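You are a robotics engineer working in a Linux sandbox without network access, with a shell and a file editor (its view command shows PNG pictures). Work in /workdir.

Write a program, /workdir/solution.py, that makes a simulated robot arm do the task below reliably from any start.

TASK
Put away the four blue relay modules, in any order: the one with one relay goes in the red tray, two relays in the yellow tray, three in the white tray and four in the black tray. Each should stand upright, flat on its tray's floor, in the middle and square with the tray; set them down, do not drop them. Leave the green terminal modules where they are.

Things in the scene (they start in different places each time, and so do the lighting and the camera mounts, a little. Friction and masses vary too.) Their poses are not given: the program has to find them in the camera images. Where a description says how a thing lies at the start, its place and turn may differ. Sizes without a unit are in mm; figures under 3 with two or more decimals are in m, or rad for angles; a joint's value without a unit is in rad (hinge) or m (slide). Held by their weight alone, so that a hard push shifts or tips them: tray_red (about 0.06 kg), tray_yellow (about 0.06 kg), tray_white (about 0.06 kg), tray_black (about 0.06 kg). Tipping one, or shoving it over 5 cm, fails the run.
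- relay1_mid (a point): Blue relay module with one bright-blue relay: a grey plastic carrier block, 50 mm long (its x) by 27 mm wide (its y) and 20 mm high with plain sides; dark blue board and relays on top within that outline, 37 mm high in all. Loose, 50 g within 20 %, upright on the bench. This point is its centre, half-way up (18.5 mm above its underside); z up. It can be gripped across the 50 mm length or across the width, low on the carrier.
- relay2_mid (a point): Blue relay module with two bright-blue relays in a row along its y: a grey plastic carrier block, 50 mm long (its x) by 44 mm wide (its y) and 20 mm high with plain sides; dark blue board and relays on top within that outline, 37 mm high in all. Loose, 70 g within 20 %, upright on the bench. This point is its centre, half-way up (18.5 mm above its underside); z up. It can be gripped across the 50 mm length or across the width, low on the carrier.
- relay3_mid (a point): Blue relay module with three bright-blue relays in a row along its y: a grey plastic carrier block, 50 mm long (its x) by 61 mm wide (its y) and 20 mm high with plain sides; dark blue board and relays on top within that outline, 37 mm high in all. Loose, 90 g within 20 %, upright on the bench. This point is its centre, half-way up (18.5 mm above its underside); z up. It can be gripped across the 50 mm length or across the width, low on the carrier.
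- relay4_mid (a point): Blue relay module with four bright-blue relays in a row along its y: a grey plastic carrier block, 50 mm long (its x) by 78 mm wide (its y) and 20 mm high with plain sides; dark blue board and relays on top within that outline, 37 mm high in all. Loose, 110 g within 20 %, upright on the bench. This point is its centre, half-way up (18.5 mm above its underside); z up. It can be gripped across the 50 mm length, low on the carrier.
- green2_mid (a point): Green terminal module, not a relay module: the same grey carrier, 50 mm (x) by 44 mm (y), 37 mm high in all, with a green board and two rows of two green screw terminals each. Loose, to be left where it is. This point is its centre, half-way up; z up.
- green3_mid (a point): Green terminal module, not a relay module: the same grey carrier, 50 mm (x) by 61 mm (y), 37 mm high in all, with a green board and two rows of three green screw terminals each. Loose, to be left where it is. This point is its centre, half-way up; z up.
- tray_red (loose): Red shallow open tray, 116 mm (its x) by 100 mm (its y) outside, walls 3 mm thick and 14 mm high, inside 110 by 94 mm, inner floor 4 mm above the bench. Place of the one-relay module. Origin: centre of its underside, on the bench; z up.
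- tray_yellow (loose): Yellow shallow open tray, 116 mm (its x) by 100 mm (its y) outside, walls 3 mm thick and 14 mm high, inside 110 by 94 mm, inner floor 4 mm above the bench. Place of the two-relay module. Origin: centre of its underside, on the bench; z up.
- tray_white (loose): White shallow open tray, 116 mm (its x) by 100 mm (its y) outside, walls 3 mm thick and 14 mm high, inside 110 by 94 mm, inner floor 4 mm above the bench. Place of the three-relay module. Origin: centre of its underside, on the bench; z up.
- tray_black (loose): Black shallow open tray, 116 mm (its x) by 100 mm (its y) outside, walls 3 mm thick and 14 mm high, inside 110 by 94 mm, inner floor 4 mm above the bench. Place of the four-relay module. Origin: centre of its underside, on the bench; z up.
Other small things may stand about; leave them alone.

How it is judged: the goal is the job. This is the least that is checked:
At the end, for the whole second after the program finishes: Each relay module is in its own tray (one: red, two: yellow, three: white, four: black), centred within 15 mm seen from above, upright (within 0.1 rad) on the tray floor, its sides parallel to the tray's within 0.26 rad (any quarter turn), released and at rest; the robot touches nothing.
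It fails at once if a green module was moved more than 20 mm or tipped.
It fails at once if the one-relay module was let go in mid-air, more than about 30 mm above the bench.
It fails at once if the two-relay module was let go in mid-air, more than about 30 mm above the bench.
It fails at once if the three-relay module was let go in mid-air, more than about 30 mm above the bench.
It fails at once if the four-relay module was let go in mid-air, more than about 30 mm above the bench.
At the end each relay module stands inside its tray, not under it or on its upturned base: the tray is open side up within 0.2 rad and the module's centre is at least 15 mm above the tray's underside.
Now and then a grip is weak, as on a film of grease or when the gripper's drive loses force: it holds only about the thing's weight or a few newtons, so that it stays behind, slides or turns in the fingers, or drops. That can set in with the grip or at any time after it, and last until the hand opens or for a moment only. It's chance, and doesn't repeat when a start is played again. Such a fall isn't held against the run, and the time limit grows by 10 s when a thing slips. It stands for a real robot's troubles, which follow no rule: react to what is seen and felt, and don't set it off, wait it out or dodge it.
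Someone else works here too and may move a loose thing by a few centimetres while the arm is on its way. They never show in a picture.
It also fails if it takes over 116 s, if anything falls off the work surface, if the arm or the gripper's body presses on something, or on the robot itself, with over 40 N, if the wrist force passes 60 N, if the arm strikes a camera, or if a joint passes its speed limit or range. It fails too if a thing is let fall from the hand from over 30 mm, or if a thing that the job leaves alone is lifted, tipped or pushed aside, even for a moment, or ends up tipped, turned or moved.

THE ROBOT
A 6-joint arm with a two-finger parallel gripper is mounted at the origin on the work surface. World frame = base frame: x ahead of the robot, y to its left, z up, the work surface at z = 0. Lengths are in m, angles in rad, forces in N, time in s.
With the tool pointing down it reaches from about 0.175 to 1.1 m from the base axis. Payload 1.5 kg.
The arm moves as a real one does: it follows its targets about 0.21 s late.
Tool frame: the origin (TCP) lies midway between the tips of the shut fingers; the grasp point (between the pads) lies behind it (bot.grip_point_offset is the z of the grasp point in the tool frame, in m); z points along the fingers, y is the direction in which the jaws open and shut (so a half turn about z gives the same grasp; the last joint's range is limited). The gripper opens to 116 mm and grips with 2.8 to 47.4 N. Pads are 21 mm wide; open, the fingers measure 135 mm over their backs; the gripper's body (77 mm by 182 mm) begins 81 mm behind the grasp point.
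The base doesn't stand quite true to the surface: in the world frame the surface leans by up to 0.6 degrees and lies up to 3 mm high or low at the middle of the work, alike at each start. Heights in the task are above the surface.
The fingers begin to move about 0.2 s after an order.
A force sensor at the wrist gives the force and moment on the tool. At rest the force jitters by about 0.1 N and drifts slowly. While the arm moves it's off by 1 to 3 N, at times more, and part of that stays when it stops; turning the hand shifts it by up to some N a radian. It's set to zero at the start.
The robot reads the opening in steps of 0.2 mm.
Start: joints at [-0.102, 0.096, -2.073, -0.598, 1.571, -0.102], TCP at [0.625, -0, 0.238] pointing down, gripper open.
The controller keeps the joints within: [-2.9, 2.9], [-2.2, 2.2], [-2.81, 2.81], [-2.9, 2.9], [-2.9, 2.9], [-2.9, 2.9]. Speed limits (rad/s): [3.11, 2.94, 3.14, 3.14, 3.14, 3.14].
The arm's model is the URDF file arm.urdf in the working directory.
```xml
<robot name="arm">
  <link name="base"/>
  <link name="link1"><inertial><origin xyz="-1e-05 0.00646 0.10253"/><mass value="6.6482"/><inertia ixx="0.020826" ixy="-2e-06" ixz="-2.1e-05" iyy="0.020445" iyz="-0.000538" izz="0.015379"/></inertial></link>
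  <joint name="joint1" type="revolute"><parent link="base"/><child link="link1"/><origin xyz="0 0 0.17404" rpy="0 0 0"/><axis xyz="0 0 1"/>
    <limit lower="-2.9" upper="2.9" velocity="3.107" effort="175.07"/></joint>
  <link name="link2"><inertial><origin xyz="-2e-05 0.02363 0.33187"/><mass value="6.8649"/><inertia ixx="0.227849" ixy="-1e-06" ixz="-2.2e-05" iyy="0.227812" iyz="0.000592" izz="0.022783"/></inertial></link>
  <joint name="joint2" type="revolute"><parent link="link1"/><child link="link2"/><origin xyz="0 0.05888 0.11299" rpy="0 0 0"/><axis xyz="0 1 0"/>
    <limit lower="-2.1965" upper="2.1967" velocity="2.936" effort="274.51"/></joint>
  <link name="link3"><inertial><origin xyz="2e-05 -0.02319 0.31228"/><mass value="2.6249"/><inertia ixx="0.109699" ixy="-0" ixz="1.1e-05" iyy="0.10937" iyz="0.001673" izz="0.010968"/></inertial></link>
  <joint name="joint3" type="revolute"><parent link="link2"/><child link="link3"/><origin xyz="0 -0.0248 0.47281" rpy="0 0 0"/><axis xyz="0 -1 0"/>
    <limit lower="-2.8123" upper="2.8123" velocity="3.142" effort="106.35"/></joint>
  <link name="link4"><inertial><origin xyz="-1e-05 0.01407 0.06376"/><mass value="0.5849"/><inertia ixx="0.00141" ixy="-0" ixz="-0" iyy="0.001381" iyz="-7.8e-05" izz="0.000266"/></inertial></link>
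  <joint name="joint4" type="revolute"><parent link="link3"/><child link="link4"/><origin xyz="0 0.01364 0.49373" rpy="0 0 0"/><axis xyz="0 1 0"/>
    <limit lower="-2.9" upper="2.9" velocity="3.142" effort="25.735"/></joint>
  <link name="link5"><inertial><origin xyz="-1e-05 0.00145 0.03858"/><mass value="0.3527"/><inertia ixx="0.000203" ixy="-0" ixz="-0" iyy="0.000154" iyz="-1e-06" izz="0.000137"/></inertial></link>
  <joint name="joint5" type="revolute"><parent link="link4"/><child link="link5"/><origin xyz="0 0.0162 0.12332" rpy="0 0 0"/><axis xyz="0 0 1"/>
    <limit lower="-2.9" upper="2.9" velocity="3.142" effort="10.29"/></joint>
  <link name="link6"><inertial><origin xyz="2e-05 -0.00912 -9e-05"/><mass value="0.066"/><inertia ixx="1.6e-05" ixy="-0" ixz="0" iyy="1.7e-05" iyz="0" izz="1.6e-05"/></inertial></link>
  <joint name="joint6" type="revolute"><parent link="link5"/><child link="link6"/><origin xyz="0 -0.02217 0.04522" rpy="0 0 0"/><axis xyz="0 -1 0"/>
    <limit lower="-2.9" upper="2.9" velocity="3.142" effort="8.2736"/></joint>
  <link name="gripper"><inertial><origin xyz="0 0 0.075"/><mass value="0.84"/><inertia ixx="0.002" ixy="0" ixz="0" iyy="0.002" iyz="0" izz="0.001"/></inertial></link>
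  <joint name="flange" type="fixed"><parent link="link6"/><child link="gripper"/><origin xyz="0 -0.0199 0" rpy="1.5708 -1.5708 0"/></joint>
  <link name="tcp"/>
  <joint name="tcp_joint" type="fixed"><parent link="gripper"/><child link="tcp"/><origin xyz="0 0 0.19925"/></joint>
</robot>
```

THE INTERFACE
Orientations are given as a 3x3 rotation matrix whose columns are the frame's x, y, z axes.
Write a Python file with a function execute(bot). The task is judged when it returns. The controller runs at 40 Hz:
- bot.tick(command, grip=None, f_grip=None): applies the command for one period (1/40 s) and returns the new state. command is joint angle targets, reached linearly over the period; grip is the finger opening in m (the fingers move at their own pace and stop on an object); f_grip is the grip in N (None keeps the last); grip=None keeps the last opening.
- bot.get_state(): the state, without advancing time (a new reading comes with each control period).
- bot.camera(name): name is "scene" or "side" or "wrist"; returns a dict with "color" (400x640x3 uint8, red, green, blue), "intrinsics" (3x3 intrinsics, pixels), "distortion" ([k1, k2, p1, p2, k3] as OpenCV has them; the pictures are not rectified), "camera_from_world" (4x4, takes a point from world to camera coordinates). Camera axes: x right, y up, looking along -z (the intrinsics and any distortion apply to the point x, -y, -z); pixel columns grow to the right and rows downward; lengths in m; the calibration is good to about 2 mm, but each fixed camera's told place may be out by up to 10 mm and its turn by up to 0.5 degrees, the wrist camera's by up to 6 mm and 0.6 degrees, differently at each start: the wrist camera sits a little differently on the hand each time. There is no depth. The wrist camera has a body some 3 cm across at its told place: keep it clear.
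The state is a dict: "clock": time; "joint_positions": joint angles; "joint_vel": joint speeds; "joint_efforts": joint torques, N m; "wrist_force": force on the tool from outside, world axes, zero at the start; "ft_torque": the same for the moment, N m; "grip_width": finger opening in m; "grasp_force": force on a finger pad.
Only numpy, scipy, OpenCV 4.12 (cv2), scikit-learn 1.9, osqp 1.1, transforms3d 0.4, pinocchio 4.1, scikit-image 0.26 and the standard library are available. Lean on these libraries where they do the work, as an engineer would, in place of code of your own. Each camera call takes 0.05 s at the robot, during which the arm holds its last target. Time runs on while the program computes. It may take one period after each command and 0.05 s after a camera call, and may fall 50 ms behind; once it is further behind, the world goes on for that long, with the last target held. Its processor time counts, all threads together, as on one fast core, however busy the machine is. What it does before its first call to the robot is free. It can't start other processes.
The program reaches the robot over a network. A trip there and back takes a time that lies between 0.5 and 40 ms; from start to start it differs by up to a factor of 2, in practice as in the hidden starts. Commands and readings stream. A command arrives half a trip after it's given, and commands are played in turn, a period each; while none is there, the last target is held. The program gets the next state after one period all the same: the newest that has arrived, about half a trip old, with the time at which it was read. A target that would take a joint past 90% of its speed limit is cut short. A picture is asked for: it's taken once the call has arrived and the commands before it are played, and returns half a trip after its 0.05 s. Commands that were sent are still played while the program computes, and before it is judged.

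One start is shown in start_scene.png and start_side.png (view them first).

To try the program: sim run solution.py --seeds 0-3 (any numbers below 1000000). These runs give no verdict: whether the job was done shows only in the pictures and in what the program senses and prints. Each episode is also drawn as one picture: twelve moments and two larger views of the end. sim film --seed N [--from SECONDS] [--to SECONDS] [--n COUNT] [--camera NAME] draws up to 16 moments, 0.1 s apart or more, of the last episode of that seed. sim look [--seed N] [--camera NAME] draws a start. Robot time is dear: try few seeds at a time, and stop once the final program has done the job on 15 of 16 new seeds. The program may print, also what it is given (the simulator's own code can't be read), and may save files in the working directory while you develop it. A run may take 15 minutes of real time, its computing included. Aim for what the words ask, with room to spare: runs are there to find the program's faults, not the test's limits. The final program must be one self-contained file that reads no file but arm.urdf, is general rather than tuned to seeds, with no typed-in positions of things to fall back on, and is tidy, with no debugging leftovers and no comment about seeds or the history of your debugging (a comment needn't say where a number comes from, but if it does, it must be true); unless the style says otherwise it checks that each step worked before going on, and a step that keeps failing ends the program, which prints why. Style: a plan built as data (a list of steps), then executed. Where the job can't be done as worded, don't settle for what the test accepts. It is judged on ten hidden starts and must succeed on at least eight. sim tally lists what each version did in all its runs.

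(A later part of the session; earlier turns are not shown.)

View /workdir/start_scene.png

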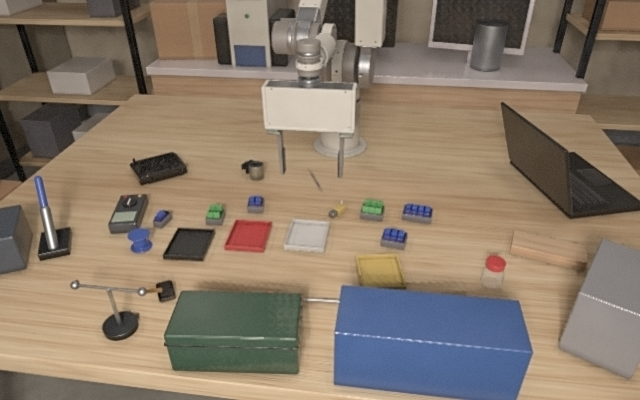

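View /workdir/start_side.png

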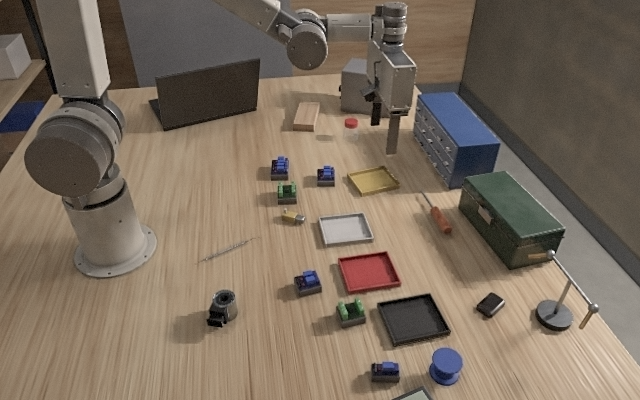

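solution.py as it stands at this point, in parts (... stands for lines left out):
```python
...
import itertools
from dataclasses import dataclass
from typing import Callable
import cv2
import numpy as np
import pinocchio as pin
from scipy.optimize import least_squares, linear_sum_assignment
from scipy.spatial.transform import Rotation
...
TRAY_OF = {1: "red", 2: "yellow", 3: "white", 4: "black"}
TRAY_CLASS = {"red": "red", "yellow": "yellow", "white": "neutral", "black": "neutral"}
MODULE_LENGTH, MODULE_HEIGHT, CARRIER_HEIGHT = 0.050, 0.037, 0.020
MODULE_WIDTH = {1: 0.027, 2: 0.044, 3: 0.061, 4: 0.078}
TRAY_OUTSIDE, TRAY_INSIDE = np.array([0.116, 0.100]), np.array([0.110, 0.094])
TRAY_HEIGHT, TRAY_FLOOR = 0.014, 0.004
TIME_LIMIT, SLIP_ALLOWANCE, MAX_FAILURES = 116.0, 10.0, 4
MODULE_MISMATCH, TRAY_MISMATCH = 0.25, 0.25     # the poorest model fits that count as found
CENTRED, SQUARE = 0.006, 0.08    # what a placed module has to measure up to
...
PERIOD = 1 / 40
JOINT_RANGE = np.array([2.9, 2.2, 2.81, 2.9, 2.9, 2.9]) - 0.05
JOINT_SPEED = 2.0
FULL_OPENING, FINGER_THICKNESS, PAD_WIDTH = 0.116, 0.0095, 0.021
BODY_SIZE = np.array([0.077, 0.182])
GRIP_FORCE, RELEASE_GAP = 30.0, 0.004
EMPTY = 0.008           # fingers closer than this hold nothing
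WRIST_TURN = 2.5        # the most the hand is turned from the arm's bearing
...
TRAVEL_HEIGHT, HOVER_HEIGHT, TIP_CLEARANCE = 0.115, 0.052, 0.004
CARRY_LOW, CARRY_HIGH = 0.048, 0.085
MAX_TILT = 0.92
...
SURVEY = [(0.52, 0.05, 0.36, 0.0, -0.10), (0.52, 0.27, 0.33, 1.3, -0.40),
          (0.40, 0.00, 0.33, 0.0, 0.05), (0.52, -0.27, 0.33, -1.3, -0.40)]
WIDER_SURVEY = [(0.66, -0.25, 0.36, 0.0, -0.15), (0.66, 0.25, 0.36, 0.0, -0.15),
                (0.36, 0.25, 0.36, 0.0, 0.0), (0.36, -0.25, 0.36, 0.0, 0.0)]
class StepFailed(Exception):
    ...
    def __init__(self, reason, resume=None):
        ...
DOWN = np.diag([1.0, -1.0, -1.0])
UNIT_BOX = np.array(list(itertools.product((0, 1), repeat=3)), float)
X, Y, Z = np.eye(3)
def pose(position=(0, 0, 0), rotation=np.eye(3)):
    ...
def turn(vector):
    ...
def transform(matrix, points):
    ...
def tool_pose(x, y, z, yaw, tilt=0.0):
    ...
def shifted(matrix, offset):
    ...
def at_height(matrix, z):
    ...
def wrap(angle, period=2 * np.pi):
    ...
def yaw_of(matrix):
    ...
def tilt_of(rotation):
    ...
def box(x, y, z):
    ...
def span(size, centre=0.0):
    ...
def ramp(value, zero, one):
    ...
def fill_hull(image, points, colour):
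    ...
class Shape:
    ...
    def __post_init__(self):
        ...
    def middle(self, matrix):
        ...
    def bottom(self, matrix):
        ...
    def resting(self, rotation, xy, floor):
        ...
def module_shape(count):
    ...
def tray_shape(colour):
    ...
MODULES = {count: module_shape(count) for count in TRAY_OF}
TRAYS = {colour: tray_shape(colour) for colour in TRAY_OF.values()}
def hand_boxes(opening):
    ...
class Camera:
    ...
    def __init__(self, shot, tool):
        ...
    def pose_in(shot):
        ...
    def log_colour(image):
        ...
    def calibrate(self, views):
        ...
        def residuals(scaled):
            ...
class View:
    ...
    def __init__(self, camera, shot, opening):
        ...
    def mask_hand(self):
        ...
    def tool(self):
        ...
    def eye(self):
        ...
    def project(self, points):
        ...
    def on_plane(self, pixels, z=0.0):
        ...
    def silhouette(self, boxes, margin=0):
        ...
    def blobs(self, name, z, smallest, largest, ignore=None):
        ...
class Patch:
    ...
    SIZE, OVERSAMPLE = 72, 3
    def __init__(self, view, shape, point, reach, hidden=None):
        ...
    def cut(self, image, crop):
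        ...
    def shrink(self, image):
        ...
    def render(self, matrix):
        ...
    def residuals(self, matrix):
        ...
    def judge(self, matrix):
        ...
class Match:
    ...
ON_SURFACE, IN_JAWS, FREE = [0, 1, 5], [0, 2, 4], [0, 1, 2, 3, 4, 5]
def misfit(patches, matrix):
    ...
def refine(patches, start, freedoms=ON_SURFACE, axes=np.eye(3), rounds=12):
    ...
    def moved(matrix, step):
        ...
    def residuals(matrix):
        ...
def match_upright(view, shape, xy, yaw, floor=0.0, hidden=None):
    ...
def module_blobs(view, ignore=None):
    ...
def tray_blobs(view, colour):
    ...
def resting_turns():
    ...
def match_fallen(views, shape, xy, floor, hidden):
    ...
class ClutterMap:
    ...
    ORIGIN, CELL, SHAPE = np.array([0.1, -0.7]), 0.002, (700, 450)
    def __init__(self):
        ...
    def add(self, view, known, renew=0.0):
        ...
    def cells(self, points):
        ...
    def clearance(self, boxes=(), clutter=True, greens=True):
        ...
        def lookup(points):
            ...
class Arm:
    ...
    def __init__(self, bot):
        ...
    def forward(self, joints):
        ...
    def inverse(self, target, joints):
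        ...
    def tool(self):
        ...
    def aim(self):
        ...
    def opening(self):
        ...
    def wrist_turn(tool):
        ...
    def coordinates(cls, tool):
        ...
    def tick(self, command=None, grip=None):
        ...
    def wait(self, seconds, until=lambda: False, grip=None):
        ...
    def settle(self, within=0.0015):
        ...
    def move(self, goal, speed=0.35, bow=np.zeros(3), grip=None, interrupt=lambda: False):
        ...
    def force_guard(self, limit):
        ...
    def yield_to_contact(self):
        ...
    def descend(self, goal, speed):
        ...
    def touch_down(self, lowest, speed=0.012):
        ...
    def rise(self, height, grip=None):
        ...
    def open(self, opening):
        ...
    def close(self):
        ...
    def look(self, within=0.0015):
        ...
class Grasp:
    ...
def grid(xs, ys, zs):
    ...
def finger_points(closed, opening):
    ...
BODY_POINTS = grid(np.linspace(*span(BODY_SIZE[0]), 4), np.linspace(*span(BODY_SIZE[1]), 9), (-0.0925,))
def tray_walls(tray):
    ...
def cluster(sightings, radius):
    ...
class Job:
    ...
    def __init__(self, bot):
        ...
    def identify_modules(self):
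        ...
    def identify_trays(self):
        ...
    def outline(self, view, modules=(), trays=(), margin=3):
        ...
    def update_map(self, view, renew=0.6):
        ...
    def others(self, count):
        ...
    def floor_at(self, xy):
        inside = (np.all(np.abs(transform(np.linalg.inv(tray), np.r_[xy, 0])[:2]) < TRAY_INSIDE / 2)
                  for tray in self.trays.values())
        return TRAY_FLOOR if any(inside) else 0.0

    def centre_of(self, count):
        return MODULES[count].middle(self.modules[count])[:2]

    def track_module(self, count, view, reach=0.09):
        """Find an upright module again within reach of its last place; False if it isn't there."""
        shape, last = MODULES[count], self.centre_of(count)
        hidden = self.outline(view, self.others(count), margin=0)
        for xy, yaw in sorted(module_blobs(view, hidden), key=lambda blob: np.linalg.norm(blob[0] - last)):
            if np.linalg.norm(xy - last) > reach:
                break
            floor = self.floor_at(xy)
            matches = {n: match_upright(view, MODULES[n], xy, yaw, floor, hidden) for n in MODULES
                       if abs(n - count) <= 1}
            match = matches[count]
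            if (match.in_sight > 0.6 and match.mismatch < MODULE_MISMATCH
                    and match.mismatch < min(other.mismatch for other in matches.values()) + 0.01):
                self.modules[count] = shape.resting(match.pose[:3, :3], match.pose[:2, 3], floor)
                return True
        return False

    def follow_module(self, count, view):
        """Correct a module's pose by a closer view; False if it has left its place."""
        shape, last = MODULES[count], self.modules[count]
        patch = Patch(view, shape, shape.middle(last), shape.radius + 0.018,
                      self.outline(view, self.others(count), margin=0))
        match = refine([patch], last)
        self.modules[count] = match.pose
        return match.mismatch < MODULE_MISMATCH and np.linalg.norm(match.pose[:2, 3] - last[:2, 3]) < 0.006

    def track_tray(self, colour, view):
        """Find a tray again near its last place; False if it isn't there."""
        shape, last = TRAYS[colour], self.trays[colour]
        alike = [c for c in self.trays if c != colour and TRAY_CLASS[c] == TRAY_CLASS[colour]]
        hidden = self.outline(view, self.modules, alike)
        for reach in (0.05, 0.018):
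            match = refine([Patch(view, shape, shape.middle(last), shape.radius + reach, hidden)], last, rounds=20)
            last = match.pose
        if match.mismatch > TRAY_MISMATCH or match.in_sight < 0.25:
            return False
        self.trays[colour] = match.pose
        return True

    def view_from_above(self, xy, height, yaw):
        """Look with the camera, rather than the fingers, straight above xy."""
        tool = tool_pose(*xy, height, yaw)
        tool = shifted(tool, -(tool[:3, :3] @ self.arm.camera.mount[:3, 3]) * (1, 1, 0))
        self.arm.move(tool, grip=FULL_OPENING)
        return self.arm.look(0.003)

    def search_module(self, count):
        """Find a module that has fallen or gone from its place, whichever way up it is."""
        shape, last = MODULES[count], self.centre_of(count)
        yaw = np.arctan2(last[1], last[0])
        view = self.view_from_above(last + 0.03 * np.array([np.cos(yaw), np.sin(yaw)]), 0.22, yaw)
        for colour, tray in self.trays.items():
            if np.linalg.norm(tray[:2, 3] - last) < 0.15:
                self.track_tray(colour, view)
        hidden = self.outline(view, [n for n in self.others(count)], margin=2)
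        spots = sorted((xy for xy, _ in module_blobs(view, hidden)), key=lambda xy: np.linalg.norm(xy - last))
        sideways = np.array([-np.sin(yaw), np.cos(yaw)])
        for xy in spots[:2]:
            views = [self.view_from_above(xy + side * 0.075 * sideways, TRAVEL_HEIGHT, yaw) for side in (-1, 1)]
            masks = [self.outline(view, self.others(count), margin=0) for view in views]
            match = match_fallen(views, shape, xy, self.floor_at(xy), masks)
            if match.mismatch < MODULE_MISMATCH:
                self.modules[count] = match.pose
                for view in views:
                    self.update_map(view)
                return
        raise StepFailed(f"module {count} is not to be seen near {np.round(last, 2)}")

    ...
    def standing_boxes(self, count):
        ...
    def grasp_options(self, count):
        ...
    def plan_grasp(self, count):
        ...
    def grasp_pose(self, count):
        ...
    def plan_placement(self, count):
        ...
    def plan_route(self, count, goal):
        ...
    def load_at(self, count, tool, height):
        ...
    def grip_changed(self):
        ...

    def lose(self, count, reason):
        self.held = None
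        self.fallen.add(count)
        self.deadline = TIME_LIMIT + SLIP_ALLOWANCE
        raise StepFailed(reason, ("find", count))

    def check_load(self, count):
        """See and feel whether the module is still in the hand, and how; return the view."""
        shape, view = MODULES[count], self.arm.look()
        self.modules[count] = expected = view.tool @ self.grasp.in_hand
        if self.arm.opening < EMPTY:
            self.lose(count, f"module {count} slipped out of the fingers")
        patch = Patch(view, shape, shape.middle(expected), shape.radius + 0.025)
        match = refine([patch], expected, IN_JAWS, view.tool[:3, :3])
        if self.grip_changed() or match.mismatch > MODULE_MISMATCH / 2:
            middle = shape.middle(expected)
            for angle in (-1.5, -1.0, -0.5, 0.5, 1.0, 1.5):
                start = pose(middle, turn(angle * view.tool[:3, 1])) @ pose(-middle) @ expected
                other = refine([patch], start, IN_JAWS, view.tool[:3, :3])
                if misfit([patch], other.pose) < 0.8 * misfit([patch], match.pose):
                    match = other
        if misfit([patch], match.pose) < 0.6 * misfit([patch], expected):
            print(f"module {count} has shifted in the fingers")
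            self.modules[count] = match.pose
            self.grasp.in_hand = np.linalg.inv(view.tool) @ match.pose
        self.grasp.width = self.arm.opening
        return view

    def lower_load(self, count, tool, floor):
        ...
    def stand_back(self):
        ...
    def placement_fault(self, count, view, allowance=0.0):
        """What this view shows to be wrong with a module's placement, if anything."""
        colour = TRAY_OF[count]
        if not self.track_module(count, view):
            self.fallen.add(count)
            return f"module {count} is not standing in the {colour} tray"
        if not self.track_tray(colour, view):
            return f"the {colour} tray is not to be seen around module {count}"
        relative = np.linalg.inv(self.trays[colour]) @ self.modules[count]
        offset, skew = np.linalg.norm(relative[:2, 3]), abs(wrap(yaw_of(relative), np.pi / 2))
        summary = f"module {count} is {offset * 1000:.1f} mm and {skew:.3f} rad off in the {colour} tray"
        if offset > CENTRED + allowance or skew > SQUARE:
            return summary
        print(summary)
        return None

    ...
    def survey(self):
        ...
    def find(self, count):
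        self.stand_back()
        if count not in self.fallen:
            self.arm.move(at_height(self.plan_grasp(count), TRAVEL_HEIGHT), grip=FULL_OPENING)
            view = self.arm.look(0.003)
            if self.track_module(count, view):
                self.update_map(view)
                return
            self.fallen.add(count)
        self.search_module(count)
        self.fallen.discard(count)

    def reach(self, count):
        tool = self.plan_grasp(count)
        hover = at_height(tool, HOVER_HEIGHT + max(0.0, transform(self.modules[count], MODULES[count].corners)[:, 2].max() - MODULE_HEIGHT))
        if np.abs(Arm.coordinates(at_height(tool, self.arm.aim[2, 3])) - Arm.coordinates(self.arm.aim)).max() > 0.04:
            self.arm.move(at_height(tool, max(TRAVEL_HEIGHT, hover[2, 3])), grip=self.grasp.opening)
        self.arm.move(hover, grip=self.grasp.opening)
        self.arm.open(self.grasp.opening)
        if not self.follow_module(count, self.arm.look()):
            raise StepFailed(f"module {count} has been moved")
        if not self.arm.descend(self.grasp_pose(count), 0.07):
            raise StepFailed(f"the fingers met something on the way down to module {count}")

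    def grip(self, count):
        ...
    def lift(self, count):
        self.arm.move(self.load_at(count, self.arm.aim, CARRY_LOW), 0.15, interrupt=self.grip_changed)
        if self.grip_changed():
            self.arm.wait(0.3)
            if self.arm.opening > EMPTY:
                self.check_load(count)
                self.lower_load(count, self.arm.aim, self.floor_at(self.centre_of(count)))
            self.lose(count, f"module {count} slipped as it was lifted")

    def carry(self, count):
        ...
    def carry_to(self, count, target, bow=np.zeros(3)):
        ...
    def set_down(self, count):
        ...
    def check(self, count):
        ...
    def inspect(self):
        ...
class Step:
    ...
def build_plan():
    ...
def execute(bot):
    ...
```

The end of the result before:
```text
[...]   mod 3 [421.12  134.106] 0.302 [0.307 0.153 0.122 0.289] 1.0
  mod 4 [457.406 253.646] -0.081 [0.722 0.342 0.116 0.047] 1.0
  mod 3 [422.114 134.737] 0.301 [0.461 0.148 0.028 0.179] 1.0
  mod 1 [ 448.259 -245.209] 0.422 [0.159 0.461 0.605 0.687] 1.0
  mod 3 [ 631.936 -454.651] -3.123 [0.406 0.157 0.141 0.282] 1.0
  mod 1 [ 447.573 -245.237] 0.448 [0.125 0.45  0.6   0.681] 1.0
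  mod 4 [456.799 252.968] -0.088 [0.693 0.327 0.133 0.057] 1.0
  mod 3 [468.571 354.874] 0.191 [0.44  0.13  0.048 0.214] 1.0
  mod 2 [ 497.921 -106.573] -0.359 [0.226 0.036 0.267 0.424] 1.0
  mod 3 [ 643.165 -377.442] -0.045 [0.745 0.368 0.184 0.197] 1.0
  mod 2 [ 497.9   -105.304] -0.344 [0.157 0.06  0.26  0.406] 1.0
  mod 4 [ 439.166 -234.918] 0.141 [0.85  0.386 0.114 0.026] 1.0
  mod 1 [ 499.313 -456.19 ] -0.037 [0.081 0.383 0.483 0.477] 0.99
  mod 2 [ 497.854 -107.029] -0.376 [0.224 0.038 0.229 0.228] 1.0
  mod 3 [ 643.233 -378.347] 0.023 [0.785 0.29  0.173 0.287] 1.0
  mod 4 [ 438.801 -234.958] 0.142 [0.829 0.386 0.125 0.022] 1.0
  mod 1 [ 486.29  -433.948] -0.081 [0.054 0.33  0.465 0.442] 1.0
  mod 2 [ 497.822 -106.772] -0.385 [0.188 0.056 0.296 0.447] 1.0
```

```bash
cd /workdir; sim run dev.py --seeds 1
```

```text
seed 1: ran (64.6 s, 11.86 s of it while the program computed)
  peaks (forces smoothed over 0.04 s; joint_speed as a share of its limit): {'wrist_N': 14.2, 'joint_speed': 0.57}
  printed:
    6.3 s, survey: could not find module 1
    14.9 s, survey: could not find module 1
    24.0 s, survey: could not find module 1
    t=34.8 mount [ 2.642 -3.859  1.384] [0.746 2.046 2.68 ] bench z(.55,0) 0.4 [ 1.582 -2.423]
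    module 1 has shifted in the fingers
      touch: module bottom -10.0 mm over floor world tcp [ 687.738 -201.807    8.335]
    module 1 is 5.7 mm and 0.001 rad off in the red tray
    module 2 has shifted in the fingers
    59.2 s, carry: the arm cannot reach [0.339 0.105 0.059] with the hand turned so
    59.4 s, carry: the arm cannot reach [0.339 0.105 0.059] with the hand turned so
    59.5 s, carry: the arm cannot reach [0.339 0.105 0.059] with the hand turned so
    59.6 s, carry: the arm cannot reach [0.339 0.105 0.059] with the hand turned so
    Giving up: step 'carry' failed 4 times.
      touch: module bottom -7.7 mm over floor world tcp [393.467 347.506   3.246]
    data/r000_835.pkl
seed 1 drawn, picture: /workdir/pics/film_4_1.png
1 run
```

```bash
cd /workdir; cat > an.py <<'E'
from solution import *
import pickle,glob,sys
np.set_printoptions(precision=3,suppress=True,linewidth=170)
def load(k):
    L=pickle.load(open(glob.glob('data/r%03d_*.pkl'%k)[0],'rb'))
    class B:
        def get_state(s):return L['shots'][0]['state']
        def camera(s,n):return L['shots'][0]
    j=Job(B());j.arm.camera.mount=L['mount'];j.arm.camera.bench=L['bench']
    V=[View(j.arm.camera,c,c['state']['grip_width']) for c in L['shots']]
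    return L,j,V
def draw(im,v,s,T,col=(0,255,255)):
    for b in s.boxes: cv2.polylines(im,[cv2.convexHull(np.int32(np.clip(v.project(transform(T,b)),-3000,3000)*16))],True,col,1,cv2.LINE_AA,4)
def sheet(L,V,idx,name='m.png',cols=3,over=True):
    I=[]
    for i in idx:
        v=V[i];im=v.image[...,::-1].copy();ms=[m for m in L['marks'] if m[3]==i+1]
        if ms and over:
            m=ms[-1] if len(ms)<3 else ms[min(1,len(ms)-1)]
            m=([q for q in ms if q[0] in('track_tray','follow_module','check_load','track_module','search_module')] or ms)[-1]
            for n,T in m[5].items():draw(im,v,MODULES[n],T)
            for n,T in m[6].items():draw(im,v,TRAYS[n],T)
        cv2.putText(im,'%d t=%.1f %s'%(i,L['shots'][i]['state']['clock'],m[0] if ms and over else ''),(5,20),0,.6,(255,255,255),2);I.append(im)
    while len(I)%cols:I.append(I[0]*0)
    cv2.imwrite(name,np.vstack([np.hstack(I[i:i+cols]) for i in range(0,len(I),cols)]))
E
python - <<'E'
from an import *
L,j,V=load(0);print(len(V))
for m in L['marks']:print(m[0],m[1],'%.1f'%m[2],m[3],'%.2f'%m[4])
for i in range(1,6):
  for xy,yaw in module_blobs(V[i]):
    ms=[match_upright(V[i],s,xy,yaw) for s in MODULES.values()];print(i,xy,np.array([m.mismatch for m in ms]),np.array([m.in_sight for m in ms]))
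sheet(L,V,[1,2,3,4,5]+list(range(21,len(V)))[:10])
E
```

View /workdir/m.png

```text
34
survey None 6.3 6 2.35
survey None 14.9 11 3.58
survey None 24.0 16 6.18
survey None 34.8 21 8.10
plan_grasp 1 34.8 21 0.02
track_module 1 41.9 22 0.04
find 1 41.9 22 0.14
plan_grasp 1 41.9 22 0.02
follow_module 1 43.1 23 0.01
reach 1 44.4 23 0.13
follow_module 1 44.4 24 0.01
grip 1 45.0 24 0.06
lift 1 45.6 24 0.02
check_load 1 45.9 25 0.06
plan_placement 1 45.9 25 0.01
plan_route 1 45.9 25 0.02
carry 1 47.5 25 0.13
check_load 1 48.0 26 0.07
track_tray red 48.0 26 0.01
plan_placement 1 48.0 26 0.01
lower_load 1 51.1 26 0.11
set_down 1 51.1 26 0.19
track_module 1 52.6 27 0.06
track_tray red 52.6 27 0.01
check 1 52.6 27 0.15
plan_grasp 2 52.6 27 0.02
track_module 2 54.7 28 0.06
find 2 54.7 28 0.17
plan_grasp 2 54.7 28 0.02
follow_module 2 55.9 29 0.02
reach 2 57.2 29 0.13
follow_module 2 57.3 30 0.01
grip 2 57.9 30 0.05
lift 2 58.4 30 0.02
check_load 2 58.8 31 0.05
plan_placement 2 58.8 31 0.00
plan_route 2 58.8 31 0.01
carry 2 59.2 31 0.08
check_load 2 59.4 32 0.05
plan_placement 2 59.4 32 0.01
plan_route 2 59.4 32 0.02
carry 2 59.4 32 0.08
check_load 2 59.5 33 0.04
plan_placement 2 59.5 33 0.00
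plan_route 2 59.5 33 0.02
carry 2 59.5 33 0.07
check_load 2 59.6 34 0.04
plan_placement 2 59.6 34 0.01
plan_route 2 59.6 34 0.02
carry 2 59.6 34 0.07
lower_load 2 62.5 34 0.09
1 [0.412 0.347] [0.068 0.134 0.155 0.15 ] [0.582 0.354 0.253 0.215]
1 [0.424 0.113] [0.045 0.202 0.033 0.029] [0.608 0.404 0.317 0.26 ]
1 [0.462 0.253] [0.632 0.319 0.119 0.043] [1.   1.   1.   0.98]
2 [0.397 0.347] [0.197 0.05  0.25  0.405] [1. 1. 1. 1.]
2 [0.425 0.136] [0.427 0.143 0.044 0.218] [1. 1. 1. 1.]
2 [ 0.453 -0.245] [0.367 0.592 0.71  0.768] [1. 1. 1. 1.]
2 [0.461 0.253] [0.796 0.339 0.112 0.028] [1. 1. 1. 1.]
3 [0.458 0.254] [0.881 0.374 0.105 0.019] [1. 1. 1. 1.]
3 [0.395 0.348] [0.231 0.037 0.291 0.442] [1. 1. 1. 1.]
4 [0.396 0.347] [0.187 0.03  0.231 0.383] [1. 1. 1. 1.]
4 [0.424 0.135] [0.395 0.133 0.047 0.226] [1. 1. 1. 1.]
4 [ 0.454 -0.245] [0.342 0.575 0.687 0.747] [1. 1. 1. 1.]
4 [0.46  0.254] [0.782 0.337 0.095 0.019] [1. 1. 1. 1.]
5 [ 0.633 -0.454] [0.481 0.142 0.136 0.284] [1. 1. 1. 1.]
```

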